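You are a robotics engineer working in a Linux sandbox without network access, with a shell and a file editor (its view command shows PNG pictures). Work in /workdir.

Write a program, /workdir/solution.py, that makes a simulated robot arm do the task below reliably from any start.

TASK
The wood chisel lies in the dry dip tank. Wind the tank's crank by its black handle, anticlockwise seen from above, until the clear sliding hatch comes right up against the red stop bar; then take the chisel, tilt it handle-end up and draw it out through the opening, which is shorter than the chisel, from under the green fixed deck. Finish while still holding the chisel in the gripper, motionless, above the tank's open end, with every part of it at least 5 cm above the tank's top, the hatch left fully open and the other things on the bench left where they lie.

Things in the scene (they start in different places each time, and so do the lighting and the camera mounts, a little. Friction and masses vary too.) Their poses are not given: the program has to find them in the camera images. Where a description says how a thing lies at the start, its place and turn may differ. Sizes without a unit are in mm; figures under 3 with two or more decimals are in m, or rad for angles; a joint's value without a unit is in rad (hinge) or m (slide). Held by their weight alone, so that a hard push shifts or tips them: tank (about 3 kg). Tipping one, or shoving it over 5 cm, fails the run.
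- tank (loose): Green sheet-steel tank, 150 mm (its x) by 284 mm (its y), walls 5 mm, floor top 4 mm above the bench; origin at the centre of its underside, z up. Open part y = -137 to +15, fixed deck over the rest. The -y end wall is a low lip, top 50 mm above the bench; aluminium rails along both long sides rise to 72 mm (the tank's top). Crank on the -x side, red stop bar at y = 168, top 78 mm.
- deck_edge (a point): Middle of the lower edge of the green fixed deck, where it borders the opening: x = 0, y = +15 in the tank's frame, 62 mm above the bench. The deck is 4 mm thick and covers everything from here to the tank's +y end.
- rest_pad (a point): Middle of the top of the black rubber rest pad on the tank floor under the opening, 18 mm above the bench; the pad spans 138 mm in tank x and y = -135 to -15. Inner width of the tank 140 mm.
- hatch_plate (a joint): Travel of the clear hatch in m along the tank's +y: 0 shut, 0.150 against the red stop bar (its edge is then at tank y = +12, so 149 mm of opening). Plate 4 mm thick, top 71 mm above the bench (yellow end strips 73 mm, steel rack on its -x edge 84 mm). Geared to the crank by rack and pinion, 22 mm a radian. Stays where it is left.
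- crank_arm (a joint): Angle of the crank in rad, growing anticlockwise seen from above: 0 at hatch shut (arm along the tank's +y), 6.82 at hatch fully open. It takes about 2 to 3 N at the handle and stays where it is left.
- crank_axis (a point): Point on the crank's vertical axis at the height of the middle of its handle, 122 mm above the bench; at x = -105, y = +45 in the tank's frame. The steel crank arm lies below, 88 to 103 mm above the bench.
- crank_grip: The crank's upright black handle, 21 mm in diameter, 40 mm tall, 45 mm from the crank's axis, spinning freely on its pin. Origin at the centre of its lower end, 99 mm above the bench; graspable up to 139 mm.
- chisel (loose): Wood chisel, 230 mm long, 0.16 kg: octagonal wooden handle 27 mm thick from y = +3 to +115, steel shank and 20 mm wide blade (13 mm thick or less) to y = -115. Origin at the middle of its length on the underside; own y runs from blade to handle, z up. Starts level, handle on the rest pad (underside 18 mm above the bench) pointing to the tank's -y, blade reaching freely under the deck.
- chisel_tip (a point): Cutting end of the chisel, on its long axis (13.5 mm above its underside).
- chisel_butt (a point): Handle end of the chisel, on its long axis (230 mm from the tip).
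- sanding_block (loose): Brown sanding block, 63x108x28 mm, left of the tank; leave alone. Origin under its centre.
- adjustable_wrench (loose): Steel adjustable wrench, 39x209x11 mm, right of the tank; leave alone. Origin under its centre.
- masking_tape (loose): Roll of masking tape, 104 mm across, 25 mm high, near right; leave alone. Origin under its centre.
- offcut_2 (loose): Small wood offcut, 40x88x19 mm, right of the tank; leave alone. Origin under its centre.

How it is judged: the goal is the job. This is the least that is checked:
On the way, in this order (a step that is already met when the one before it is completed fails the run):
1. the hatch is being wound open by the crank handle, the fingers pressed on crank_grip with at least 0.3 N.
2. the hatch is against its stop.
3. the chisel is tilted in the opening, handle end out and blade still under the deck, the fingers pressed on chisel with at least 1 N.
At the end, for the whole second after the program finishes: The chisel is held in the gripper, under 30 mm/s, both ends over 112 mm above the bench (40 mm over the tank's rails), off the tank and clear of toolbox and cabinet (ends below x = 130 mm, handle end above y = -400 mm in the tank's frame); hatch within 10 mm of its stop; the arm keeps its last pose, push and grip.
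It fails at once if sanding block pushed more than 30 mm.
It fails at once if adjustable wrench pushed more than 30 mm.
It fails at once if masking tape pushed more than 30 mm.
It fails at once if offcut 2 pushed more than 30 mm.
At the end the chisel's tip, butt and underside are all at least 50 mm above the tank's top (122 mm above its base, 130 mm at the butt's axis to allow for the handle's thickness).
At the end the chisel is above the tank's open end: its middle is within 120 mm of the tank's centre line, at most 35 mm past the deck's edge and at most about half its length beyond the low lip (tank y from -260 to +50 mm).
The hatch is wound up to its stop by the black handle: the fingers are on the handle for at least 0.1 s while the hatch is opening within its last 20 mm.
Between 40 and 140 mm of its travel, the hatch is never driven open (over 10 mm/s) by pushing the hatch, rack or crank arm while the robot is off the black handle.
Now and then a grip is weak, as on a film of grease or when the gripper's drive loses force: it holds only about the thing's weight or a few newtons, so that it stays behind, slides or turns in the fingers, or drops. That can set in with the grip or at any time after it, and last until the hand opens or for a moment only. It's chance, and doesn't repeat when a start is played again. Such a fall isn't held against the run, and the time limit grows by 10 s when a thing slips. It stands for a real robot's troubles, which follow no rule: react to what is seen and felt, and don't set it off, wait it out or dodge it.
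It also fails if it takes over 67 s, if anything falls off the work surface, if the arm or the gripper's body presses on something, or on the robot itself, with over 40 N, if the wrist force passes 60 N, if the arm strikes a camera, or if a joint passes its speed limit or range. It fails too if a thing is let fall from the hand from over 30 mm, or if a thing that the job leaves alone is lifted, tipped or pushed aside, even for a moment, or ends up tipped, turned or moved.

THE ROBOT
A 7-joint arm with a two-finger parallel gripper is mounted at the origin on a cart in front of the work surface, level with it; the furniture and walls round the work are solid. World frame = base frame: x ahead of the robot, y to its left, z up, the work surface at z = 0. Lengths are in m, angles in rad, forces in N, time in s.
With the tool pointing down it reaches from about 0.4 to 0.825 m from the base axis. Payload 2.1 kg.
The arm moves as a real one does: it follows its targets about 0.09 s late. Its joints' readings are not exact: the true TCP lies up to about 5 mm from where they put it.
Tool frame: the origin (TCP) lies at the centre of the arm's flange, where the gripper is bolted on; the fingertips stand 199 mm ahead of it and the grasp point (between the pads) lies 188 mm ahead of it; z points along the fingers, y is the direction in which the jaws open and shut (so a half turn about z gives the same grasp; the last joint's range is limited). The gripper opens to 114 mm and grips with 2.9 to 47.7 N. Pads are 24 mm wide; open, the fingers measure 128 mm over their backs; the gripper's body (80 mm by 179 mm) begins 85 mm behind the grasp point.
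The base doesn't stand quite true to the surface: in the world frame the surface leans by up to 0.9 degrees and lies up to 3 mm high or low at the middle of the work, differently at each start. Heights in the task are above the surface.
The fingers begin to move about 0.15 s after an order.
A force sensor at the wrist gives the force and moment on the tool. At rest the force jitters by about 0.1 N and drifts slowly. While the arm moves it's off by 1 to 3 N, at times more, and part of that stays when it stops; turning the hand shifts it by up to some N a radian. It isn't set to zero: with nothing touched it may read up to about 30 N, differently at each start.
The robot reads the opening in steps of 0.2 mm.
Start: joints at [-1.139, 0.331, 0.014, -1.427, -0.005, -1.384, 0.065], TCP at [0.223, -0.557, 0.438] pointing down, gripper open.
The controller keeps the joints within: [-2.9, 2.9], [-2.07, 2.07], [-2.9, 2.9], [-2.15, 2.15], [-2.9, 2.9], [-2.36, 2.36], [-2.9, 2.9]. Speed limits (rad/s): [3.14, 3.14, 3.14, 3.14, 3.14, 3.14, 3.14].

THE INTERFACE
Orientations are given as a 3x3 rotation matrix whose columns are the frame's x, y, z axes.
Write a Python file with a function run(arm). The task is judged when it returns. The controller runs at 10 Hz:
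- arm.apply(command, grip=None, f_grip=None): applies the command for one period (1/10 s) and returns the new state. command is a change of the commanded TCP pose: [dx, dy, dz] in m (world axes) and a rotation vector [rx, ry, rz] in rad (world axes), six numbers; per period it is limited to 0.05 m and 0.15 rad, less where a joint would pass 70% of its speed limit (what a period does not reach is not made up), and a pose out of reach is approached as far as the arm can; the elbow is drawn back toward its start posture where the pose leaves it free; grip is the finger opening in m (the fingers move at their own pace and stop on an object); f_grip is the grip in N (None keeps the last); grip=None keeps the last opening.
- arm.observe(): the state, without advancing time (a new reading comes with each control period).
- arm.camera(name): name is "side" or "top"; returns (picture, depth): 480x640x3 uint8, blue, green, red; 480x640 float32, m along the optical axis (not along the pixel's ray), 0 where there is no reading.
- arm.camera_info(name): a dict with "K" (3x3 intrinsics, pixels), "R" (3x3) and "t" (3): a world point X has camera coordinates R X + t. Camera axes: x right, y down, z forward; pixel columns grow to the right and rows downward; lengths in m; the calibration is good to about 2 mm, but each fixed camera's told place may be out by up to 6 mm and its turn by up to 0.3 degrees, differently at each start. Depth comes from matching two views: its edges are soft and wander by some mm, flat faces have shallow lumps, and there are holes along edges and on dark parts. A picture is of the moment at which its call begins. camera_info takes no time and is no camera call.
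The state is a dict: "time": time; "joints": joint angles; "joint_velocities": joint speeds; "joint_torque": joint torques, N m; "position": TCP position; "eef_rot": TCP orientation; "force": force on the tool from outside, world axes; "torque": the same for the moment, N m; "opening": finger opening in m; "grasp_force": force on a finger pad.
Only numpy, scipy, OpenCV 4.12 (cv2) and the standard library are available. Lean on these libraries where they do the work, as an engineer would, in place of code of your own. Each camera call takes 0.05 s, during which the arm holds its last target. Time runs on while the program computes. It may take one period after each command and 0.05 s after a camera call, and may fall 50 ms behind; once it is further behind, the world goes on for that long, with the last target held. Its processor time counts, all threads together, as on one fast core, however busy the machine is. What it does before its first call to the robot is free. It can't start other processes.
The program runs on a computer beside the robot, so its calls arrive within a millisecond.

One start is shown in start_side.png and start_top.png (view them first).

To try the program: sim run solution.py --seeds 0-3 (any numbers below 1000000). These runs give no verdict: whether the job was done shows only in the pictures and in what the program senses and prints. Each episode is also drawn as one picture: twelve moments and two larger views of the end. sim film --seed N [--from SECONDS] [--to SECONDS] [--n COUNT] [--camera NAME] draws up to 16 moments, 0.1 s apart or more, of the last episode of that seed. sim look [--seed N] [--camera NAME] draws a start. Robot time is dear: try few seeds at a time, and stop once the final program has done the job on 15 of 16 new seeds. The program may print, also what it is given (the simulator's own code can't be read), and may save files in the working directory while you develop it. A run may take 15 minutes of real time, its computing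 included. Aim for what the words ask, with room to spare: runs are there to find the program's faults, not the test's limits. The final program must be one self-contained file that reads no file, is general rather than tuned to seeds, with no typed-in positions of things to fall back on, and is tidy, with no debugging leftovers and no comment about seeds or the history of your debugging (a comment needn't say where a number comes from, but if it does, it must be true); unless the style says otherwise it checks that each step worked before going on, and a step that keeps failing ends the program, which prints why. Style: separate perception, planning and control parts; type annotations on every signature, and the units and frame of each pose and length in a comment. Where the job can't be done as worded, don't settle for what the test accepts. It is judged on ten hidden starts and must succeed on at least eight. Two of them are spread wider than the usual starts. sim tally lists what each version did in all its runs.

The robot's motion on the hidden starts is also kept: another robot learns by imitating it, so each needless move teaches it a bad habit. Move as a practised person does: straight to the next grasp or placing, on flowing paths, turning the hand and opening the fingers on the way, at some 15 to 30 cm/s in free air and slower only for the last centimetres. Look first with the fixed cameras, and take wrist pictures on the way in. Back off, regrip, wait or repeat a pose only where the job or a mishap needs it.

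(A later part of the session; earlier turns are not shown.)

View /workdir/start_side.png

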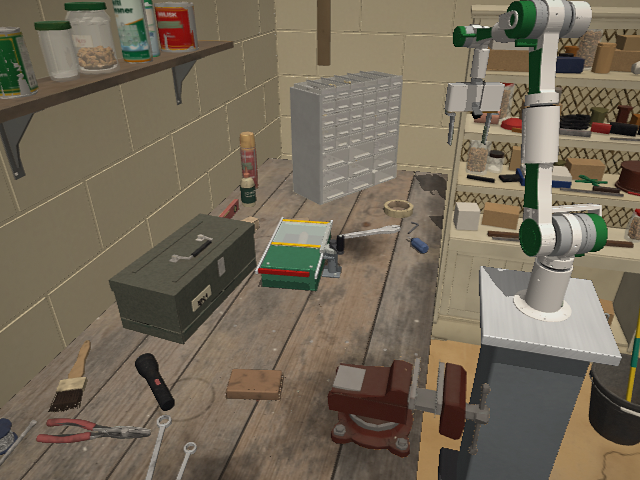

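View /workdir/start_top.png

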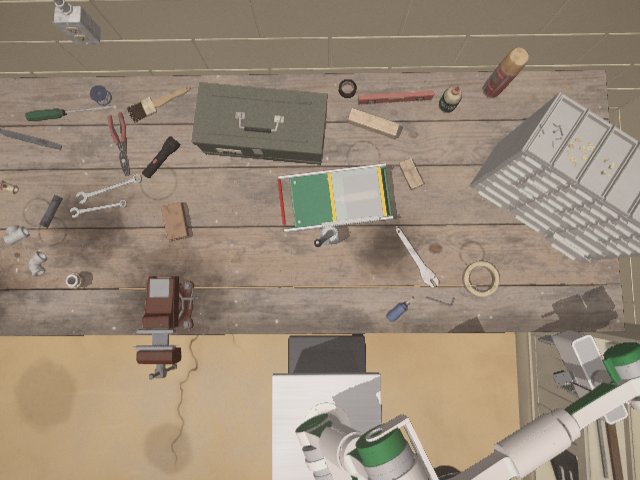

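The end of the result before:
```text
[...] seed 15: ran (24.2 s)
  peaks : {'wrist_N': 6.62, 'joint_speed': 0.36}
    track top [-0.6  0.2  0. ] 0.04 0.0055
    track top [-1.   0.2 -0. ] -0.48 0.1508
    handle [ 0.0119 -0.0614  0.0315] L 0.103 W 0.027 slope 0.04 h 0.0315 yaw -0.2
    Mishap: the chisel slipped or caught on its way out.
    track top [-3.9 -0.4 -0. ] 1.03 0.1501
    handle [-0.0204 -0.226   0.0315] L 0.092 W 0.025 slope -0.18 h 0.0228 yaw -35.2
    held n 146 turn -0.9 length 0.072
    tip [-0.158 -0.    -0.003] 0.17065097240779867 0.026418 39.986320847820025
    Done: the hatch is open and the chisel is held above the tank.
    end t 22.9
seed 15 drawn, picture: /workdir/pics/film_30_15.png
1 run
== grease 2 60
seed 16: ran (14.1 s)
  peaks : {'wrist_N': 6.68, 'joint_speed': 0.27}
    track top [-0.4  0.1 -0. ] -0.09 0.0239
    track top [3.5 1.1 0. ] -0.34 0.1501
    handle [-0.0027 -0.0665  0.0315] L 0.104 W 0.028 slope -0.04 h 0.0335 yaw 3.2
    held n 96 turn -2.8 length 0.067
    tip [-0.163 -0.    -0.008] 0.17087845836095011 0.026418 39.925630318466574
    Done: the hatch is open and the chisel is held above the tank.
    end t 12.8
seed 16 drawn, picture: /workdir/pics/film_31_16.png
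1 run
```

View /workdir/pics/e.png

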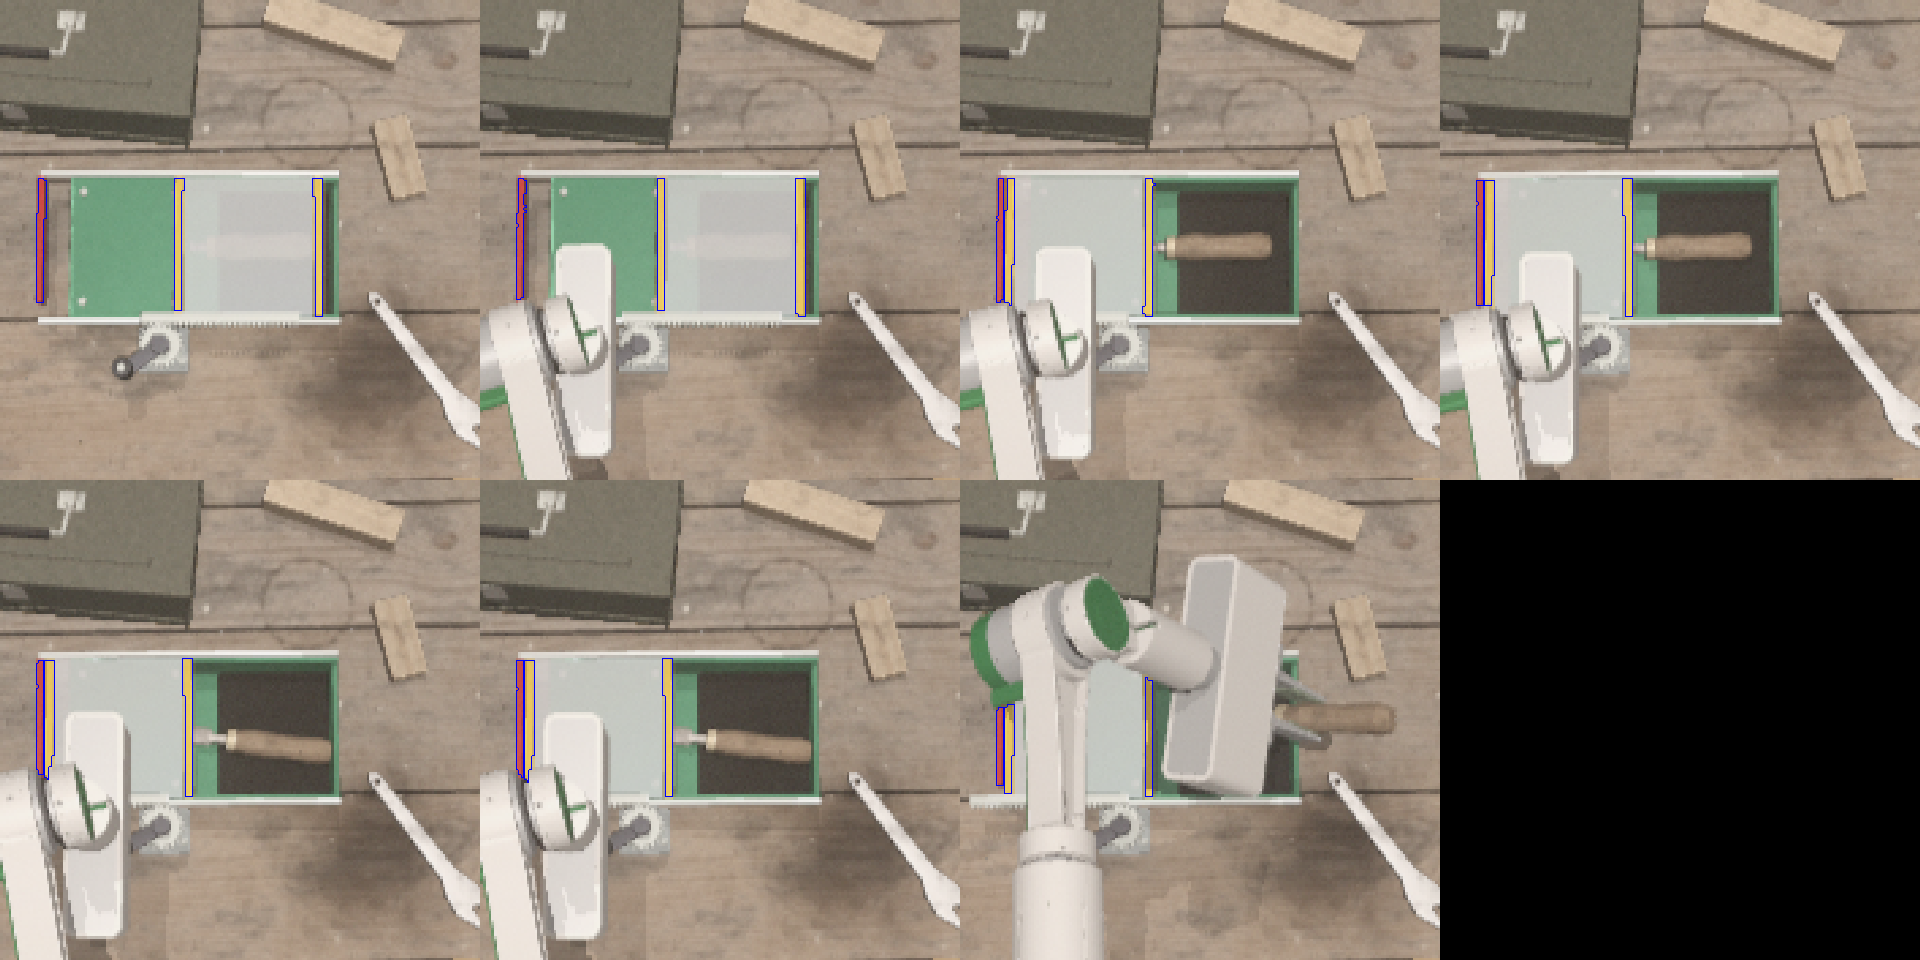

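```bash
cd /workdir; cat > e6.py <<'E'
from edit import *
import edit,re
edit.s=re.sub(r"^ *(print\('|hand\.arm\.note).*\n","",edit.s,flags=re.M)
rep("from collections.abc import Iterator, Sequence","from collections.abc import Callable, Sequence")
rep("(0, 7, 130), (27, 10, 105)      #","(0, 7, 110), (27, 10, 100)      #")
between("def fit_bar(","def find_bars(","")
rep("""        bars.append(fit_bar(pixels, view.at_height(pixels, height)))""","""        points = view.at_height(pixels, height)
        spread, axes = np.linalg.eigh(np.cov(points.T))
        bars.append(Bar(pixels, points, points.mean(axis=0), axes[:, 2], *np.sqrt(12 * np.abs(spread[:0:-1]))))""")
rep("    centre: Array      # m\n","    points: Array      # m\n    centre: Array      # m\n")
rep("end = np.average([bar.centre @ x_axis + bar.length / 2 for bar in (stop, rear)])","end = np.median([np.max(bar.points @ x_axis) for bar in bars])")
rep("BARS_END_X = 0.072                            # where the red bar and both strips end","BARS_END_X = 0.071                            # where the red bar and both strips are seen to end")
rep("offsets = view.at_height(handle.pixels, on_pad) - handle.centre","offsets = handle.points - handle.centre")
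rep("""        slope, height = 0.0, on_pad
""","""        slope, height = 0.0, on_pad
    height = max(height, HANDLE_RADIUS + abs(slope) * HANDLE_LENGTH / 2)   # no part is below the bench
""")
rep("""            if seen and np.linalg.norm(seen[0].p) < 0.05 and seen[0].r.magnitude() < 0.4:
                shift, self.travel = seen
                self.tank = self.tank.then(shift)
""","""            if seen is None:
                continue
            shift, travel = seen   # the tank in its own earlier frame; m
            if np.linalg.norm(shift.p) < 0.05 and shift.r.magnitude() < 0.4 and abs(travel - self.travel) < 0.1:
                self.tank, self.travel = self.tank.then(shift), travel
""")
rep("""        self.cameras = {}   #""","""        self.cameras: dict[str, Pose] = {}   #""")
rep("""    turn = Rotation.from_euler("ZX", [yaw, -np.clip(tilt, -0.3, DRAW_TILT)]) * HAND_DOWN
    return tank.then(Pose(point, turn)), float(np.clip(2 * room, 0.034, OPEN))
""","""    grasp = tank.then(Pose(point, Rotation.from_euler("ZX", [yaw, -np.clip(tilt, -0.3, DRAW_TILT)]) * HAND_DOWN))
    twist = np.arctan2(grasp.p[1], grasp.p[0]) + np.pi / 2 - tank.r.as_rotvec()[2] - yaw   # rad, of the last joint
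    if twist > WRIST_RANGE:
        grasp = Pose(grasp.p, grasp.r * HALF_TURN)
    return grasp, float(np.clip(2 * room, 0.034, OPEN))
""")
rep("PERIOD, LAG =","WRIST_RANGE = 2.6                             # rad, of the last joint, less a margin\nPERIOD, LAG =")
rep("\nATTEMPTS = 4 ",'HALF_TURN = Rotation.from_euler("z", np.pi)   # hand frame; gives the same grasp\n\nATTEMPTS = 4 ')
rep("if start_y > out_y and start_z < DECK_UNDERSIDE:","if abs(start_x) < INNER_HALF_WIDTH + 0.01 and start_y > out_y and start_z < DECK_UNDERSIDE:")
rep("Pose(midway, Rotation.concatenate([hand.r, grasp.r]).mean())","Pose(midway, mean_pose([hand, grasp]).r)")
between("    def grips(","    def step(",'''    def holds_chisel(self) -> bool:
        """Whether the pads press firmly on the full thickness of the chisel's handle."""
        return -0.0025 < self.state["opening"] - 2 * HANDLE_RADIUS < 0.005 and self.state["grasp_force"] > FIRM_GRIP

''')
rep("CRANK_GRIP, CHISEL_GRIP = 15.0, 40.0   # N\n","""CRANK_GRIP, CHISEL_GRIP = 15.0, 40.0   # N, as ordered
FIRM_GRIP = 16.0                       # N, the least that must be felt on the chisel
BUMP = 7.0                             # N of sudden force that mean a contact
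""")
between("    def follow(","    def arrive(",'''    def follow(self, path: Sequence[Pose], opening: float | None = None,
               as_long_as: Callable[[], bool] | None = None) -> int:
        """Follow a path (world frame) with an opening (m) and return how many poses were left undone.

        It stops on meeting something, or when the given condition no longer holds.
        """
        wrenches = [self.wrench]
        for done, pose in enumerate(path):
            self.step(pose, opening, trim=0.1 if opening else 0.0)
            self.rest_wrench = np.median(wrenches[-7:], axis=0)
            # Whatever the hand was pressing on lets go in the first periods, which is no bump.
            if done >= 3 and np.linalg.norm(self.pad_force) > BUMP:
                self.step(self.pose)
                return len(path) - done
            if as_long_as and not as_long_as():
                return len(path) - done
            wrenches = wrenches + [self.wrench] if done >= 2 else [self.wrench]
        return 0

''')
between("def wind(","def open_hatch(",'''def wind(hand: Hand, tank: Pose, angle: float) -> float:
    """Turn the held crank from an angle (rad) until its stop is felt or the handle is lost.

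    The tank (world frame) slides easily, so the circle yields to radial force, and the hand rests
    lightly on the handle so as not to take weight off the tank. Returns the angle reached.
    """
    centre = hand.pose.p - CRANK_RADIUS * crank_spoke(tank, angle)   # m, world frame
    rate, give, drags = 0.0, 0.0, [3.0]   # rad/s; m added to the radius; N against the turning
    while angle < STOP_ANGLE + 0.25 and hand.spans(CRANK_THICKNESS):
        rate = min(rate + 0.5, WIND_RATE, max(CREEP_RATE, 3.0 * (STOP_ANGLE + 0.05 - angle)))
        angle += rate * PERIOD
        hand.step(Pose(centre + (CRANK_RADIUS + give) * crank_spoke(tank, angle), hand.target.r))
        spoke, push = crank_spoke(tank, angle - rate * LAG), hand.pad_force
        drag, outward = -push @ np.cross(UP, spoke), push @ spoke
        centre = centre + CENTRE_YIELD * outward * spoke + HEIGHT_YIELD * (push[2] - REST_ON_CRANK) * UP
        give = 0.7 * give + RADIUS_YIELD * outward
        at_stop = angle > STOP_ANGLE - 0.1 and drag > np.median(drags[-5:]) + STOP_FEEL
        if at_stop or np.linalg.norm(push) > JAM:
            break
        drags.append(drag)
    return angle


def wind_to_stop(hand: Hand, eyes: Eyes) -> bool:
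    """Wind for as long as the handle stays in the fingers; True once the hatch is seen at its stop."""
    if eyes.track_tank():   # shutting the fingers turns the crank a little
        # Along the jaws the handle is now exactly at the hand, which shows how far off the cameras are.
        jaws = hand.pose.r.apply([0.0, 1.0, 0.0])
        offset = (hand.pose.p - crank_grasp(eyes.tank, eyes.travel / GEAR).p) @ jaws   # m
        eyes.tank = eyes.tank.moved(offset * jaws)
    for _ in range(2):
        eyes.travel = min(wind(hand, eyes.tank, eyes.travel / GEAR) * GEAR, FULL_TRAVEL)
        if not (hand.spans(CRANK_THICKNESS) and eyes.track_tank()):
            return False
        if eyes.travel > AT_STOP:
            return True
    return False


''')
rep("BUMP = 7.0                             # N of sudden force that mean a contact\n","""BUMP = 7.0                             # N of sudden force that mean a contact
WIND_RATE, CREEP_RATE = 2.2, 0.4       # rad/s of the crank: at most, and on meeting the stop
REST_ON_CRANK = 3.0                    # N, downwards
STOP_FEEL, JAM = 1.3, 20.0             # N: the rise in drag at the stop, and too much anywhere
CENTRE_YIELD, RADIUS_YIELD, HEIGHT_YIELD = 1e-4, 4.5e-4, 5e-5   # m per N and period
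AT_STOP = FULL_TRAVEL - 0.0015         # m of hatch travel, as seen
""")
between("def open_hatch(","def step_aside(",'''def open_hatch(hand: Hand, eyes: Eyes) -> None:
    """Wind the hatch up to its stop and let go of the crank."""
    for _ in range(ATTEMPTS):
        done = False
        if hand.arrive(plan_to_crank(hand.target, crank_grasp(eyes.tank, eyes.travel / GEAR)), OPEN):
            hand.close(CRANK_GRIP)
            done = hand.spans(CRANK_THICKNESS) and wind_to_stop(hand, eyes)
        hand.release(OPEN)
        if done:
            return
        hand.follow(flow(hand.target, [(hand.target.moved(0.065 * UP), FREE_SPEED)], 0.0), OPEN)
        if (eyes.track_tank() or step_aside(hand, eyes)) and eyes.travel > AT_STOP:
            return
        print("Mishap: the crank's handle was missed or lost short of the stop.")
    raise StepFailed("the hatch would not wind up to its stop")


''')
between("def step_aside(","def fetch_chisel(",'''def step_aside(hand: Hand, eyes: Eyes) -> bool:
    """Take the empty hand out of the cameras' way and look at the tank again; True if it is seen."""
    hand.follow(plan_across(hand.target, eyes.tank, lookout(eyes.tank)))
    return eyes.track_tank()


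def lay_back(hand: Hand, way_out: Sequence[Pose], opening: float) -> None:
    """Retrace the hand's poses (world frame) while the chisel is in it, then open to an opening (m)."""
    if not hand.spans(0.0):
        way_back = flow(hand.target, [(pose, 0.12) for pose in way_out[::3][::-1]], 0.02)
        hand.follow(way_back, as_long_as=lambda: not hand.spans(0.0))
    hand.release(opening)


def hold_clear(hand: Hand, eyes: Eyes) -> bool:
    """Check that the raised chisel is firmly held and high enough, lifting it more if it hangs low.

    A chisel that has shifted in the fingers is watched until two looks agree.
    """
    expected = np.array([-BALANCE, 0.0, 0.0])   # m, the tip in the hand frame
    for _ in range(2 * ATTEMPTS):
        hand.settle()
        if not hand.holds_chisel():
            return False
        held = hand.pose   # world frame, to have its x towards the raised butt
        if held.r.as_matrix()[2, 0] < 0:
            held = Pose(held.p, held.r * HALF_TURN)
        tip = eyes.held_tip(held)
        height = eyes.tank.inverse().then(held).to_parent(tip)[2]   # m, tank frame
        if height < LEAST_HEIGHT:
            hand.follow(flow(hand.target, [(hand.target.moved((HOLD_HEIGHT - height) * UP), 0.2)], 0.0))
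        elif (np.abs(tip - expected) < (0.018, 0.03, 0.035)).all():
            return True
        expected = tip
    return False


''')
rep('''    def close(self''','''    def settle(self) -> None:
        """Let the lagging arm come to rest at its target."""
        for _ in range(3):
            self.step(self.target)

    def close(self''')
rep("if hand.spans(2 * HANDLE_RADIUS) and not hand.grips(CHISEL_GRIP):","if hand.spans(2 * HANDLE_RADIUS) and not hand.holds_chisel():   # well placed, but it feels weak")
rep("if not (hand.spans(2 * HANDLE_RADIUS) and hand.grips(CHISEL_GRIP)):","if not hand.holds_chisel():")
rep("hand.follow(path[1:], squeeze=CHISEL_GRIP)","hand.follow(path[1:], as_long_as=hand.holds_chisel)")
save()
E
python3 e6.py; cat solution.py
cat >> harness.py <<'E'
def _wrap(o,n,fmt):
    f=getattr(o,n)
    def g(s,*a):
        b=getattr(s,'tank',None);r=f(s,*a);print(n,fmt(s,b,r,a));return r
    setattr(o,n,g)
_mm=lambda v:(np.asarray(v)*1e3).round(1)
_wrap(Eyes,'__init__',lambda s,b,r,a:'%s yaw %.1f q %.1f'%(_mm(s.tank.p),np.degrees(s.tank.r.as_rotvec()[2]),s.travel*1e3))
_wrap(Eyes,'track_tank',lambda s,b,r,a:'%s %s %.1f q %.1f'%(r,_mm(s.tank.p-b.p)[:2],np.degrees((s.tank.r*b.r.inv()).as_rotvec()[2]),s.travel*1e3))
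_wrap(Eyes,'lying_chisel',lambda s,b,r,a:r and '%s %s'%(_mm(r.p),np.degrees(yaw_and_tilt(r)).round(1)))
_wrap(Eyes,'held_tip',lambda s,b,r,a:'%s tank %s'%(_mm(r),_mm(s.tank.inverse().then(a[0]).to_parent(r))))
E
cat > a8.py <<'E'
from rp import *
# perception under altered exposure, haze and colour cast
import itertools
names=[f'n{i}' for i in range(1,13)]+['f13','f14','f15','f16']
for nm,fn in dict(same=lambda p:p,dim=lambda p:p*.6,bright=lambda p:p*1.25,haze=lambda p:p*.85+35,warm=lambda p:p*[.9,1,1.08],cool=lambda p:p*[1.08,1,.92]).items():
    res=[]
    for n in names:
        r=[]
        for f in(lambda p:p,fn):
            g=lambda im:(np.clip(f(im[0]*1.),0,255).astype('u1'),im[1])
            a=A(n);a.cur={k:g(v) for k,v in a.cur.items()}
            try:e=S.Eyes(a)
            except S.StepFailed:r=None;res.append('TANK');break
            sd=S.find_tank(e.look('side'),.11) is not None
            p=e.tank.p;a.cur['top']=g([i for i in a.I if i[1]=='top'][3][2]);e.travel=.15;ok=e.track_tank();c=e.lying_chisel()
            if c is None:r=None;res.append('CHISEL');break
            r.append((p,c.to_parent([0,.155,0])))
        if r:res.append('%.0f/%.0f%s%s'%(*[np.linalg.norm(r[0][i]-r[1][i])*1e3 for i in(0,1)],'' if ok else 'T','' if sd else 'S'))
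    print(nm,*res)
E
python3 a8.py
```

View /workdir/pics/film_30_15.png

```text
"""Wind the dip tank's hatch open by its crank, then draw the chisel out and hold it.

Units are m, rad, N and s throughout. Frames:
  world  the robot's base frame.
  tank   origin under the tank's middle, +y towards the red stop bar, z up.
  hand   the tool's axes, with the origin at the grasp point between the pads.
  chisel origin at the cutting tip, +y along the long axis to the butt, x level.
"""
from collections.abc import Callable, Sequence
from typing import Any, NamedTuple

import cv2
import numpy as np
from scipy.spatial.transform import Rotation
from scipy.stats import theilslopes

Array = np.ndarray
UP = np.array([0.0, 0.0, 1.0])

# The tank: m, tank frame.
STOP_BAR = np.array([0.006, 0.1725, 0.072])   # centre of the red bar
REAR_STRIP = np.array([0.0, -0.134, 0.072])   # centre of the hatch's -y yellow strip, hatch shut
STRIP_SPACING = 0.146                         # between the two yellow strips
BARS_END_X = 0.071                            # where the red bar and both strips are seen to end
FULL_TRAVEL = 0.150                           # of the hatch
DECK_EDGE_Y, DECK_UNDERSIDE = 0.012, 0.062    # the opening's +y edge, hatch open
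FLOOR_TOP, PAD_TOP = 0.004, 0.018
LIP_Y, INNER_HALF_WIDTH, TANK_TOP = -0.137, 0.070, 0.072
CRANK_AXIS = np.array([-0.105, 0.045, 0.126])  # at the height at which the handle is held
CRANK_RADIUS, CRANK_TOP, CRANK_THICKNESS = 0.045, 0.139, 0.021
GEAR = 0.022                                  # hatch travel per rad of crank
STOP_ANGLE = FULL_TRAVEL / GEAR               # rad
RED, YELLOW = (0, 7, 110), (27, 10, 100)      # hue, its spread, least saturation

# The chisel: m, chisel frame.
CHISEL_LENGTH, HANDLE_LENGTH, HANDLE_RADIUS = 0.230, 0.112, 0.0135
RIDGE_HEIGHT = 0.009                          # of the handle's top over its axis, as soft depth shows it
BALANCE = 0.155                               # y of the place where it is gripped

# The robot: m, along the tool's z unless said otherwise.
GRASP_REACH = 0.188                           # flange to grasp point
FINGERTIP = 0.011                             # grasp point to fingertips
INNER_REACH, OUTER_REACH = 0.41, 0.825        # level distance of the flange from the base axis
WRIST_RANGE = 2.6                             # rad, of the last joint, less a margin
PERIOD, LAG = 0.1, 0.09                       # s
HAND_DOWN = Rotation.from_matrix([[0, -1, 0], [-1, 0, 0], [0, 0, -1]])  # tank frame, jaws along x
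HALF_TURN = Rotation.from_euler("z", np.pi)   # hand frame; gives the same grasp

ATTEMPTS = 4                                  # at each step before giving up


class StepFailed(Exception):
    """A step of the job could not be done; the message says why."""


class Pose(NamedTuple):
    """A frame given in a parent frame."""
    p: Array      # origin, m
    r: Rotation   # axes

    def to_parent(self, points: Array | Sequence[float]) -> Array:
        """Points (m) of this frame, in the parent frame."""
        return np.asarray(points) @ self.r.as_matrix().T + self.p

    def then(self, child: "Pose") -> "Pose":
        """A pose of this frame, in the parent frame."""
        return Pose(self.to_parent(child.p), self.r * child.r)

    def inverse(self) -> "Pose":
        """The parent frame, in this frame."""
        return Pose(-self.r.inv().apply(self.p), self.r.inv())

    def moved(self, shift: Array) -> "Pose":
        """This pose shifted by a vector (m, parent frame)."""
        return Pose(self.p + shift, self.r)


def mean_pose(poses: Sequence[Pose]) -> Pose:
    """The mean of poses that are given in one frame."""
    return Pose(np.mean([pose.p for pose in poses], axis=0), Rotation.concatenate([pose.r for pose in poses]).mean())


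def unit(vector: Array) -> Array:
    """The direction of each vector along the last axis."""
    return vector / np.linalg.norm(vector, axis=-1, keepdims=True)


# ------------------------------------------------------------------ perception

class View(NamedTuple):
    """One picture. Its points are in "the view's frame", the one in which `camera` is given."""
    picture: Array   # blue, green, red
    depth: Array     # m along the optical axis
    matrix: Array    # intrinsics, pixels
    camera: Pose

    def within(self, frame: Pose) -> "View":
        """The same picture, measuring in a frame that is given in the view's frame."""
        return self._replace(camera=frame.inverse().then(self.camera))

    def rays(self, pixels: Array) -> Array:
        """Rays through pixels (row, column), 1 m long along the optical axis."""
        return self.camera.r.apply(np.c_[pixels[:, ::-1], np.ones(len(pixels))] @ np.linalg.inv(self.matrix).T)

    def at_height(self, pixels: Array, height: float | Array) -> Array:
        """Points (m) at which the pixels' rays reach z = height (m)."""
        rays = self.rays(pixels)
        return self.camera.p + rays * ((height - self.camera.p[2]) / rays[:, 2])[:, None]

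    def points(self, pixels: Array) -> Array:
        """Points (m) that the depth shows at pixels; NaN where it has no reading."""
        depth = self.depth[tuple(pixels.T)]
        return self.camera.p + self.rays(pixels) * np.where(depth > 0, depth, np.nan)[:, None]

    def crop(self, centre: Array, radius: float) -> "View":
        """The part of the picture that shows a ball (m)."""
        seen = self.matrix @ self.camera.inverse().to_parent(centre)
        half = radius * self.matrix[0, 0] / seen[2]
        (left, top), (right, bottom) = np.maximum(seen[:2] / seen[2] + [[-half], [half]], 0).astype(int)
        return View(self.picture[top:bottom, left:right], self.depth[top:bottom, left:right],
                    self.matrix - np.outer([left, top, 0], UP), self.camera)


class Bar(NamedTuple):
    """A long patch of a picture, in the view's frame."""
    pixels: Array      # rows and columns
    points: Array      # m
    centre: Array      # m
    direction: Array   # unit vector
    length: float      # m
    width: float       # m


def find_bars(view: View, mask: Array, height: float) -> list[Bar]:
    """The patches of a mask, taken to lie at z = height (m, the view's frame)."""
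    _, labels, stats, _ = cv2.connectedComponentsWithStats(mask.astype(np.uint8))
    bars = []
    for label in np.flatnonzero((stats[:, 4] > 30) & (stats[:, 4] < 1500)):
        left, top, width, tall, _ = stats[label]
        pixels = np.argwhere(labels[top:top + tall, left:left + width] == label) + (top, left)
        points = view.at_height(pixels, height)
        spread, axes = np.linalg.eigh(np.cov(points.T))
        bars.append(Bar(pixels, points, points.mean(axis=0), axes[:, 2], *np.sqrt(12 * np.abs(spread[:0:-1]))))
    return bars


def colour_mask(picture: Array, hue: int, spread: int, saturation: int) -> Array:
    """Pixels within `spread` of a hue and above a saturation (OpenCV's HSV scales)."""
    hsv = cv2.cvtColor(picture, cv2.COLOR_BGR2HSV)
    mask = cv2.inRange(hsv, (hue - spread, saturation, 45), (hue + spread, 255, 255))
    return mask | cv2.inRange(hsv, (hue - spread + 180, saturation, 45), (255, 255, 255))


def find_bench(view: View) -> Pose:
    """A frame on the bench's surface amid the arm's reach, from a view in the world frame."""
    middle = np.array([(INNER_REACH + OUTER_REACH) / 2, 0.0, 0.0])   # m
    points = view.points(np.argwhere(view.depth[::4, ::4] > 0) * 4) - middle
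    points = points[(np.abs(points) < (0.22, 0.4, 0.03)).all(axis=1)]
    terms = np.c_[points[:, :2], np.ones(len(points))]
    flat = np.ones(len(points), bool)
    for _ in range(5):
        plane = np.linalg.lstsq(terms[flat], points[flat, 2], rcond=None)[0]
        misfit = points[:, 2] - terms @ plane
        flat = np.abs(misfit) < 2.5 * misfit[flat].std()
    return Pose(middle + plane[2] * UP, Rotation.from_rotvec([plane[1], -plane[0], 0.0]))


def find_tank(view: View, shortest: float) -> tuple[Pose, float] | None:
    """The tank in the view's frame, whose z = 0 must be the bench, and the hatch's travel (m).

    It is known by the red bar and the yellow strips, of which at least `shortest` (m) must show
    at the ends away from the crank, which the hand does not hide.
    """
    stops, strips = ([bar for bar in find_bars(view, colour_mask(view.picture, *colour), STOP_BAR[2])
                      if shortest < bar.length < 0.17 and 0.006 < bar.width < 0.032]
                     for colour in (RED, YELLOW))
    for stop in sorted(stops, key=lambda bar: -bar.length):
        abreast = [strip for strip in strips
                   if abs(strip.direction @ stop.direction) > 0.99
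                   and abs((strip.centre - stop.centre) @ stop.direction) < 0.14 - shortest
                   and np.linalg.norm(strip.centre - stop.centre) < 0.33]
        rear = max(abreast, key=lambda bar: np.linalg.norm(bar.centre - stop.centre), default=stop)
        if np.linalg.norm(rear.centre - stop.centre) < STRIP_SPACING:
            continue
        bars = [stop, *abreast]
        rough_x = np.cross(stop.centre - rear.centre, UP)
        x_axis = unit(sum(bar.length ** 3 * bar.direction * np.sign(bar.direction @ rough_x) for bar in bars))
        y_axis = np.cross(UP, x_axis)
        end = np.median([np.max(bar.points @ x_axis) for bar in bars])
        origin = (end - BARS_END_X) * x_axis + (stop.centre @ y_axis - STOP_BAR[1]) * y_axis
        travel = (rear.centre - origin) @ y_axis - REAR_STRIP[1]
        return Pose(origin, Rotation.from_matrix(np.c_[x_axis, y_axis, UP])), float(travel)
    return None


def chisel_pose(butt: Array, axis: Array) -> Pose:
    """The chisel's frame from its butt (m) and its tip-to-butt direction, all in the tank frame."""
    across = unit(np.cross(axis, UP))
    return Pose(butt - CHISEL_LENGTH * axis, Rotation.from_matrix(np.c_[across, axis, np.cross(across, axis)]))


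def warmth(picture: Array) -> Array:
    """Per pixel: log(red / blue) and log(red / green), which change little with shade, and red - blue."""
    blue, green, red = cv2.split(cv2.GaussianBlur(picture.astype(np.float32), (3, 3), 0.6) + 10.0)
    return np.dstack([np.log(red / blue), np.log(red / green), red - blue])


def handle_mask(view: View, first: View) -> Array:
    """Pixels that are coloured like the wooden bench, but stand above it and differ from the first view."""
    heights = view.points(np.argwhere(view.depth >= 0))[:, 2].reshape(view.depth.shape)   # m, tank frame
    raised = cv2.medianBlur(np.nan_to_num(heights, nan=1.0).astype(np.float32), 3) > 0.012
    colour, bench = warmth(view.picture), np.median(warmth(first.picture), axis=(0, 1))
    tint = (colour - bench)[..., :2]
    wooden = ((tint > (0.0, -0.02)) & (tint < (0.35, 0.2))).all(axis=2) & (colour[..., 2] > 0.5 * bench[2])
    risen = cv2.medianBlur(first.depth - view.depth, 3) > 0.012
    mask = (wooden & raised & (changed(view, first) | risen)).astype(np.uint8)
    mask = cv2.morphologyEx(mask, cv2.MORPH_CLOSE, np.ones((3, 3)))
    return cv2.morphologyEx(mask, cv2.MORPH_OPEN, cv2.getStructuringElement(cv2.MORPH_ELLIPSE, (5, 5)))


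def changed(view: View, first: View) -> Array:
    """Pixels whose colour differs between two views from one camera."""
    return cv2.blur(cv2.absdiff(view.picture, first.picture).max(axis=2), (3, 3)) > 8


def find_lying_chisel(view: View, first: View) -> Pose | None:
    """The chisel in or near the tank, by its handle. The pose and both top views are in the tank frame."""
    view, first = (seen.crop(np.array([0.0, LIP_Y, 0.0]), 0.3) for seen in (view, first))
    on_pad = PAD_TOP + HANDLE_RADIUS   # m, height of the axis
    bars = [bar for bar in find_bars(view, handle_mask(view, first), on_pad)
            if 0.075 < bar.length < 0.14 and 0.02 < bar.width < 0.045
            and abs(bar.centre[0]) < 0.2 and bar.centre[1] < DECK_EDGE_Y]
    if not bars:
        return None
    handle = min(bars, key=lambda bar: np.hypot(bar.centre[0], bar.centre[1] - LIP_Y / 2))
    axis = -handle.direction * np.sign(handle.direction[1])

    offsets = handle.points - handle.centre
    along, across, tops = offsets @ axis, offsets @ np.cross(axis, UP), view.points(handle.pixels)[:, 2]
    ridge = (np.abs(across) < 0.007) & (np.abs(along) < 0.4 * handle.length) & np.isfinite(tops)
    if ridge.sum() < 20:
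        return None
    slope, top = theilslopes(tops[ridge], along[ridge], method="joint")[:2]
    height = top - RIDGE_HEIGHT
    if abs(slope) > 0.8 or not 0.0 < height < TANK_TOP + 0.04:
        return None
    inside = abs(handle.centre[0]) < INNER_HALF_WIDTH and handle.centre[1] - handle.length / 2 > LIP_Y
    if inside and abs(slope) < 0.2 and abs(height - on_pad) < 0.012:
        slope, height = 0.0, on_pad
    height = max(height, HANDLE_RADIUS + abs(slope) * HANDLE_LENGTH / 2)   # no part is below the bench
    centre, axis = view.at_height(handle.pixels, height).mean(axis=0), unit(axis + slope * UP)
    # Measured from the butt, since the hatch may hide the handle's other end.
    return chisel_pose(centre + axis * min(handle.length * np.hypot(1, slope), HANDLE_LENGTH) / 2, axis)


def find_held_tip(view: View, hand: Pose) -> Array:
    """The held chisel's tip (m, hand frame), judged from the part of its handle that sticks out.

    The top view and the hand are in the tank frame. With no handle showing, the worst is assumed:
    that the whole chisel hangs below the fingers.
    """
    view = view.crop(hand.p, 0.15)
    x, y, z = hand.inverse().to_parent(view.points(np.argwhere(view.depth > 0))).T   # m, hand frame
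    reach = np.hypot(x, z)
    beside_fingers = x > 0.02 - 0.3 * np.minimum(z, 0.0)
    handle = beside_fingers & (np.abs(y) < 0.022) & (reach > 0.03) & (reach < HANDLE_LENGTH)
    if handle.sum() < 25:
        return hand.r.inv().apply(-CHISEL_LENGTH * UP)
    x, z, reach = x[handle], z[handle], reach[handle]
    # Depth sags towards a thing's edges, so the handle's top is found among its higher points.
    turn = np.percentile(np.arctan2(-z, x) - np.arcsin(RIDGE_HEIGHT / reach), 75)
    near_axis = np.abs(x * np.sin(turn) + z * np.cos(turn)) < 2 * HANDLE_RADIUS
    length = np.max((x * np.cos(turn) - z * np.sin(turn))[near_axis], initial=0.0)
    return (length - CHISEL_LENGTH) * np.array([np.cos(turn), 0.0, -np.sin(turn)])


class Eyes:
    """The two fixed cameras, and what they last showed of the tank."""

    def __init__(self, arm: Any) -> None:
        """Find the tank. From then on each camera measures in the tank frame as it sees that frame."""
        self.arm = arm
        self.cameras: dict[str, Pose] = {}   # world frame until the tank is found, then tank frame
        for name in ("top", "side"):
            info = arm.camera_info(name)
            self.cameras[name] = Pose(np.array(info["t"]), Rotation.from_matrix(info["R"])).inverse()
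        for _ in range(ATTEMPTS):
            views = {name: self.look(name) for name in self.cameras}
            benches = {name: find_bench(view) for name, view in views.items()}
            own = self.tanks_on(views, benches)
< truncated lines 291-424 >
...f plan_across(hand: Pose, tank: Pose, goal: Pose) -> list[Pose]:
    """Up clear of the crank, across, and along the fingers to a goal (all poses in the world frame)."""
    clear = tank.p[2] + CRANK_TOP + FINGERTIP + 0.025   # m, world z
    run_in = max(clear - 0.03 - goal.p[2], 0.0)         # m
    legs = [(hand.moved((clear - hand.p[2]) * UP), FREE_SPEED)] if hand.p[2] < clear else []
    legs.append((Pose(goal.to_parent(-run_in * UP), goal.r), FREE_SPEED))
    if run_in:
        legs += [(Pose(goal.to_parent(-0.12 * run_in * UP), goal.r), 0.2), (goal, TOUCH_SPEED)]
    return flow(hand, legs, 0.04)


def lookout(tank: Pose) -> Pose:
    """A hand pose (world frame) above the crank, from which the arm does not hide the opening."""
    return crank_grasp(tank, STOP_ANGLE).moved(0.07 * UP)


def plan_draw(hand: Pose, tank: Pose, chisel: Pose) -> list[Pose]:
    """Hand poses (world frame) that tilt the held chisel (tank frame), draw it out and lift it.

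    The tip stays just over the floor while the tilt grows as far as the deck's edge allows.
    Then the chisel slides out along its own axis and rises through the opening.
    """
    hold = tank.then(chisel).inverse().then(hand)   # the hand in the chisel frame
    yaw, start_tilt = yaw_and_tilt(chisel)
    start_x, start_y, start_z = chisel.p            # m, tank frame, as are the next three lines
    low, gate = FLOOR_TOP + 0.014, DECK_UNDERSIDE - 0.017   # the axis at the tip and at the deck's edge
    steep_y = DECK_EDGE_Y + (gate - low) / np.tan(DRAW_TILT)
    out_y = DECK_EDGE_Y - 0.02

    def tip_x(tip_y: float) -> float:
        """Tank x (m) of the tip once it is drawn back to a tank y (m)."""
        return start_x + (start_y - tip_y) * np.tan(yaw)

    def hand_for(tip: Sequence[float], heading: float, tilt: float) -> Pose:
        """The hand (world frame) for a tip position (m, tank frame), a yaw and a tilt (rad)."""
        return tank.then(Pose(np.array(tip), Rotation.from_euler("ZX", [np.pi + heading, tilt]))).then(hold)

    if abs(start_x) < INNER_HALF_WIDTH + 0.01 and start_y > out_y and start_z < DECK_UNDERSIDE:
        stages = [(y, low, np.arctan2(gate - low, y - DECK_EDGE_Y))
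                  for y in np.linspace(start_y, steep_y, 4) if start_y > steep_y]
        stages.append((out_y, low + (min(start_y, steep_y) - out_y) * np.tan(DRAW_TILT), DRAW_TILT))
        legs = [(hand_for((tip_x(y), y, z), yaw, max(tilt, start_tilt)), 0.16) for y, z, tilt in stages]
        end_x = tip_x(out_y)
    else:
        rise = max(TANK_TOP + 0.04 - min(start_z, chisel.to_parent([0.0, CHISEL_LENGTH, 0.0])[2]), 0.02)
        legs, end_x = [(hand.moved(rise * UP), 0.16)], start_x
    end = hand_for((np.clip(end_x, -0.04, 0.04), out_y, HOLD_HEIGHT), np.clip(yaw, -0.25, 0.25), DRAW_TILT)
    return flow(hand, legs + [(end, 0.2)], 0.025)


# --------------------------------------------------------------------- control

CRANK_GRIP, CHISEL_GRIP = 15.0, 40.0   # N, as ordered
FIRM_GRIP = 16.0                       # N, the least that must be felt on the chisel
BUMP = 7.0                             # N of sudden force that mean a contact
WIND_RATE, CREEP_RATE = 2.2, 0.4       # rad/s of the crank: at most, and on meeting the stop
REST_ON_CRANK = 3.0                    # N, downwards
STOP_FEEL, JAM = 1.3, 20.0             # N: the rise in drag at the stop, and too much anywhere
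CENTRE_YIELD, RADIUS_YIELD, HEIGHT_YIELD = 1e-4, 4.5e-4, 5e-5   # m per N and period
AT_STOP = FULL_TRAVEL - 0.0015         # m of hatch travel, as seen


class Hand:
    """Drives the grasp point along poses in the world frame and reads the hand's senses."""

    def __init__(self, arm: Any) -> None:
        self.arm = arm
        self.state = arm.observe()
        self.target = self.pose          # world frame
        self.stride = np.zeros(6)        # the flange's last planned move: m and rad, world axes
        self.rest_wrench = self.wrench   # what the wrist sensor read when last free

    @property
    def pose(self) -> Pose:
        """Where the joints say the hand is, world frame."""
        turn = Rotation.from_matrix(self.state["eef_rot"])
        return Pose(self.state["position"] + turn.apply(GRASP_REACH * UP), turn)

    @property
    def wrench(self) -> Array:
        """The wrist sensor's raw force (N) and moment (N m), world axes."""
        return np.r_[self.state["force"], self.state["torque"]]

    @property
    def pad_force(self) -> Array:
        """Force on the pads (N, world axes). Across the fingers it comes from the less noisy moment."""
        force, moment = np.split(self.wrench - self.rest_wrench, 2)
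        fingers = self.state["eef_rot"][:, 2]
        return np.cross(moment, fingers) / GRASP_REACH + (force @ fingers) * fingers

    def spans(self, thickness: float) -> bool:
        """Whether the fingers stand as they would on a thing of this thickness (m)."""
        return abs(self.state["opening"] - thickness) < 0.005

    def holds_chisel(self) -> bool:
        """Whether the pads press firmly on the full thickness of the chisel's handle."""
        return -0.0025 < self.state["opening"] - 2 * HANDLE_RADIUS < 0.005 and self.state["grasp_force"] > FIRM_GRIP

    def step(self, target: Pose, opening: float | None = None, squeeze: float | None = None,
             trim: float = 0.0) -> None:
        """One period towards a pose (world frame), with an opening (m) and a grip (N).

        The arm takes only changes of pose, so a share `trim` of its standing error is made up as well.
        """
        flange = self.target.to_parent(-GRASP_REACH * UP)
        stride = np.r_[target.to_parent(-GRASP_REACH * UP) - flange, (target.r * self.target.r.inv()).as_rotvec()]
        behind = np.r_[flange - self.state["position"], (self.target.r * self.pose.r.inv()).as_rotvec()]
        error = behind - self.stride * LAG / PERIOD
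        self.state = self.arm.apply(stride + trim * error, grip=opening, f_grip=squeeze)
        self.target, self.stride = target, stride

    def follow(self, path: Sequence[Pose], opening: float | None = None,
               as_long_as: Callable[[], bool] | None = None) -> int:
        """Follow a path (world frame) with an opening (m) and return how many poses were left undone.

        It stops on meeting something, or when the given condition no longer holds.
        """
        wrenches = [self.wrench]
        for done, pose in enumerate(path):
            self.step(pose, opening, trim=0.1 if opening else 0.0)
            self.rest_wrench = np.median(wrenches[-7:], axis=0)
            # Whatever the hand was pressing on lets go in the first periods, which is no bump.
            if done >= 3 and np.linalg.norm(self.pad_force) > BUMP:
                self.step(self.pose)
                return len(path) - done
            if as_long_as and not as_long_as():
                return len(path) - done
            wrenches = wrenches + [self.wrench] if done >= 2 else [self.wrench]
        return 0

    def arrive(self, path: Sequence[Pose], opening: float) -> bool:
        """Go to a grasp (world frame) with an opening (m). Touching down just short of it will do."""
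        if self.follow(path, opening):
            self.step(self.pose.moved(0.002 * UP))
        return bool(np.linalg.norm(self.target.p - path[-1].p) < 0.009)

    def settle(self) -> None:
        """Let the lagging arm come to rest at its target."""
        for _ in range(3):
            self.step(self.target)

    def close(self, squeeze: float) -> None:
        """Shut the fingers with a grip (N) until they stop."""
        for tick in range(15):
            before = self.state["opening"]
            self.step(self.target, 0.0, squeeze)
            if self.state["grasp_force"] > 0.9 * squeeze or (tick >= 2 and before - self.state["opening"] < 0.001):
                break

    def release(self, opening: float) -> None:
        """Open the fingers to an opening (m), and return once they are most of the way there."""
        for _ in range(10):
            self.step(self.target, opening)
            if self.state["opening"] > min(0.9 * opening, 0.033):
                break


def wind(hand: Hand, tank: Pose, angle: float) -> float:
    """Turn the held crank from an angle (rad) until its stop is felt or the handle is lost.

    The tank (world frame) slides easily, so the circle yields to radial force, and the hand rests
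    lightly on the handle so as not to take weight off the tank. Returns the angle reached.
    """
    centre = hand.pose.p - CRANK_RADIUS * crank_spoke(tank, angle)   # m, world frame
    rate, give, drags = 0.0, 0.0, [3.0]   # rad/s; m added to the radius; N against the turning
    while angle < STOP_ANGLE + 0.25 and hand.spans(CRANK_THICKNESS):
        rate = min(rate + 0.5, WIND_RATE, max(CREEP_RATE, 3.0 * (STOP_ANGLE + 0.05 - angle)))
        angle += rate * PERIOD
        hand.step(Pose(centre + (CRANK_RADIUS + give) * crank_spoke(tank, angle), hand.target.r))
        spoke, push = crank_spoke(tank, angle - rate * LAG), hand.pad_force
        drag, outward = -push @ np.cross(UP, spoke), push @ spoke
        centre = centre + CENTRE_YIELD * outward * spoke + HEIGHT_YIELD * (push[2] - REST_ON_CRANK) * UP
        give = 0.7 * give + RADIUS_YIELD * outward
        at_stop = angle > STOP_ANGLE - 0.1 and drag > np.median(drags[-5:]) + STOP_FEEL
        if at_stop or np.linalg.norm(push) > JAM:
            break
        drags.append(drag)
    return angle


def wind_to_stop(hand: Hand, eyes: Eyes) -> bool:
    """Wind for as long as the handle stays in the fingers; True once the hatch is seen at its stop."""
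    if eyes.track_tank():   # shutting the fingers turns the crank a little
        # Along the jaws the handle is now exactly at the hand, which shows how far off the cameras are.
        jaws = hand.pose.r.apply([0.0, 1.0, 0.0])
        offset = (hand.pose.p - crank_grasp(eyes.tank, eyes.travel / GEAR).p) @ jaws   # m
        eyes.tank = eyes.tank.moved(offset * jaws)
    for _ in range(2):
        eyes.travel = min(wind(hand, eyes.tank, eyes.travel / GEAR) * GEAR, FULL_TRAVEL)
        if not (hand.spans(CRANK_THICKNESS) and eyes.track_tank()):
            return False
        if eyes.travel > AT_STOP:
            return True
    return False


def open_hatch(hand: Hand, eyes: Eyes) -> None:
    """Wind the hatch up to its stop and let go of the crank."""
    for _ in range(ATTEMPTS):
        done = False
        if hand.arrive(plan_to_crank(hand.target, crank_grasp(eyes.tank, eyes.travel / GEAR)), OPEN):
            hand.close(CRANK_GRIP)
            done = hand.spans(CRANK_THICKNESS) and wind_to_stop(hand, eyes)
        hand.release(OPEN)
        if done:
            return
        hand.follow(flow(hand.target, [(hand.target.moved(0.065 * UP), FREE_SPEED)], 0.0), OPEN)
        if (eyes.track_tank() or step_aside(hand, eyes)) and eyes.travel > AT_STOP:
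            return
        print("Mishap: the crank's handle was missed or lost short of the stop.")
    raise StepFailed("the hatch would not wind up to its stop")


def step_aside(hand: Hand, eyes: Eyes) -> bool:
    """Take the empty hand out of the cameras' way and look at the tank again; True if it is seen."""
    hand.follow(plan_across(hand.target, eyes.tank, lookout(eyes.tank)))
    return eyes.track_tank()


def lay_back(hand: Hand, way_out: Sequence[Pose], opening: float) -> None:
    """Retrace the hand's poses (world frame) while the chisel is in it, then open to an opening (m)."""
    if not hand.spans(0.0):
        way_back = flow(hand.target, [(pose, 0.12) for pose in way_out[::3][::-1]], 0.02)
        hand.follow(way_back, as_long_as=lambda: not hand.spans(0.0))
    hand.release(opening)


def hold_clear(hand: Hand, eyes: Eyes) -> bool:
    """Check that the raised chisel is firmly held and high enough, lifting it more if it hangs low.

    A chisel that has shifted in the fingers is watched until two looks agree.
    """
    expected = np.array([-BALANCE, 0.0, 0.0])   # m, the tip in the hand frame
    for _ in range(2 * ATTEMPTS):
        hand.settle()
        if not hand.holds_chisel():
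            return False
        held = hand.pose   # world frame, to have its x towards the raised butt
        if held.r.as_matrix()[2, 0] < 0:
            held = Pose(held.p, held.r * HALF_TURN)
        tip = eyes.held_tip(held)
        height = eyes.tank.inverse().then(held).to_parent(tip)[2]   # m, tank frame
        if height < LEAST_HEIGHT:
            hand.follow(flow(hand.target, [(hand.target.moved((HOLD_HEIGHT - height) * UP), 0.2)], 0.0))
        elif (np.abs(tip - expected) < (0.018, 0.03, 0.035)).all():
            return True
        expected = tip
    return False


def fetch_chisel(hand: Hand, eyes: Eyes) -> str | None:
    """One try at taking the chisel out. Returns what went wrong, with the hand empty, or else None."""
    chisel = eyes.lying_chisel()
    if chisel is None:
        return "the chisel's handle is not to be seen"
    grasp, opening = chisel_grasp(eyes.tank, chisel)
    if not hand.arrive(plan_across(hand.target, eyes.tank, grasp), opening):
        return "the fingers met something on the way to the chisel"
    hand.close(CHISEL_GRIP)
    if hand.spans(2 * HANDLE_RADIUS) and not hand.holds_chisel():   # well placed, but it feels weak
        hand.release(opening)
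        hand.close(CHISEL_GRIP)
    if not hand.holds_chisel():
        hand.release(opening)
        return "the fingers got no grip on the chisel's handle"
    path = [hand.target, *plan_draw(hand.target, eyes.tank, chisel)]
    undone = hand.follow(path[1:], as_long_as=hand.holds_chisel)
    if not undone and hold_clear(hand, eyes):
        return None
    lay_back(hand, path[:len(path) - undone], opening)
    return "the chisel slipped or caught on its way out"


def do_job(hand: Hand, eyes: Eyes) -> None:
    """Open the hatch and take the chisel out, going back over whatever a mishap undoes."""
    for _ in range(ATTEMPTS):
        if eyes.travel < FULL_TRAVEL - 0.005:
            open_hatch(hand, eyes)
        trouble = fetch_chisel(hand, eyes)
        if trouble is None:
            return
        print(f"Mishap: {trouble}.")
        step_aside(hand, eyes)
    raise StepFailed(trouble)


def run(arm: Any) -> None:
    """Do the job, or print why it could not be done."""
    try:
        do_job(Hand(arm), Eyes(arm))
    except StepFailed as reason:
        print(f"Stopped: {reason}.")
    else:
        print("Done: the hatch is open and the chisel is held above the tank.")
same 0/0 0/0 0/0 0/0 0/0 0/0 0/0 0/0 0/0 0/0 0/0 0/0 0/0 0/0 0/0 0/0
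dim 0/0 0/0 0/0 0/0 0/0 0/0 0/0 0/0 0/0 0/1 0/0 0/1 0/0 0/0 0/2 0/0
bright 0/0 0/0 1/0 0/0 0/0 0/0 0/0 0/1 0/0 0/1 0/0 0/0 0/1 0/0 0/1 0/0
haze 1/2 0/0 0/2 1/0 0/2 0/2 1/2 0/1 0/0 0/1 1/0 0/0 0/2 0/1 1/4 1/3
warm 0/0 0/0 0/0 0/0 0/2 0/1 0/3 1/0 0/1 1/0 1/1 0/1 1/1 0/1 0/1 0/0
cool 1/0 0/0 1/0 0/1 0/0 0/0 1/1 0/1 0/1 0/1 1/0 0/0 0/2 0/2 0/4 0/0
```

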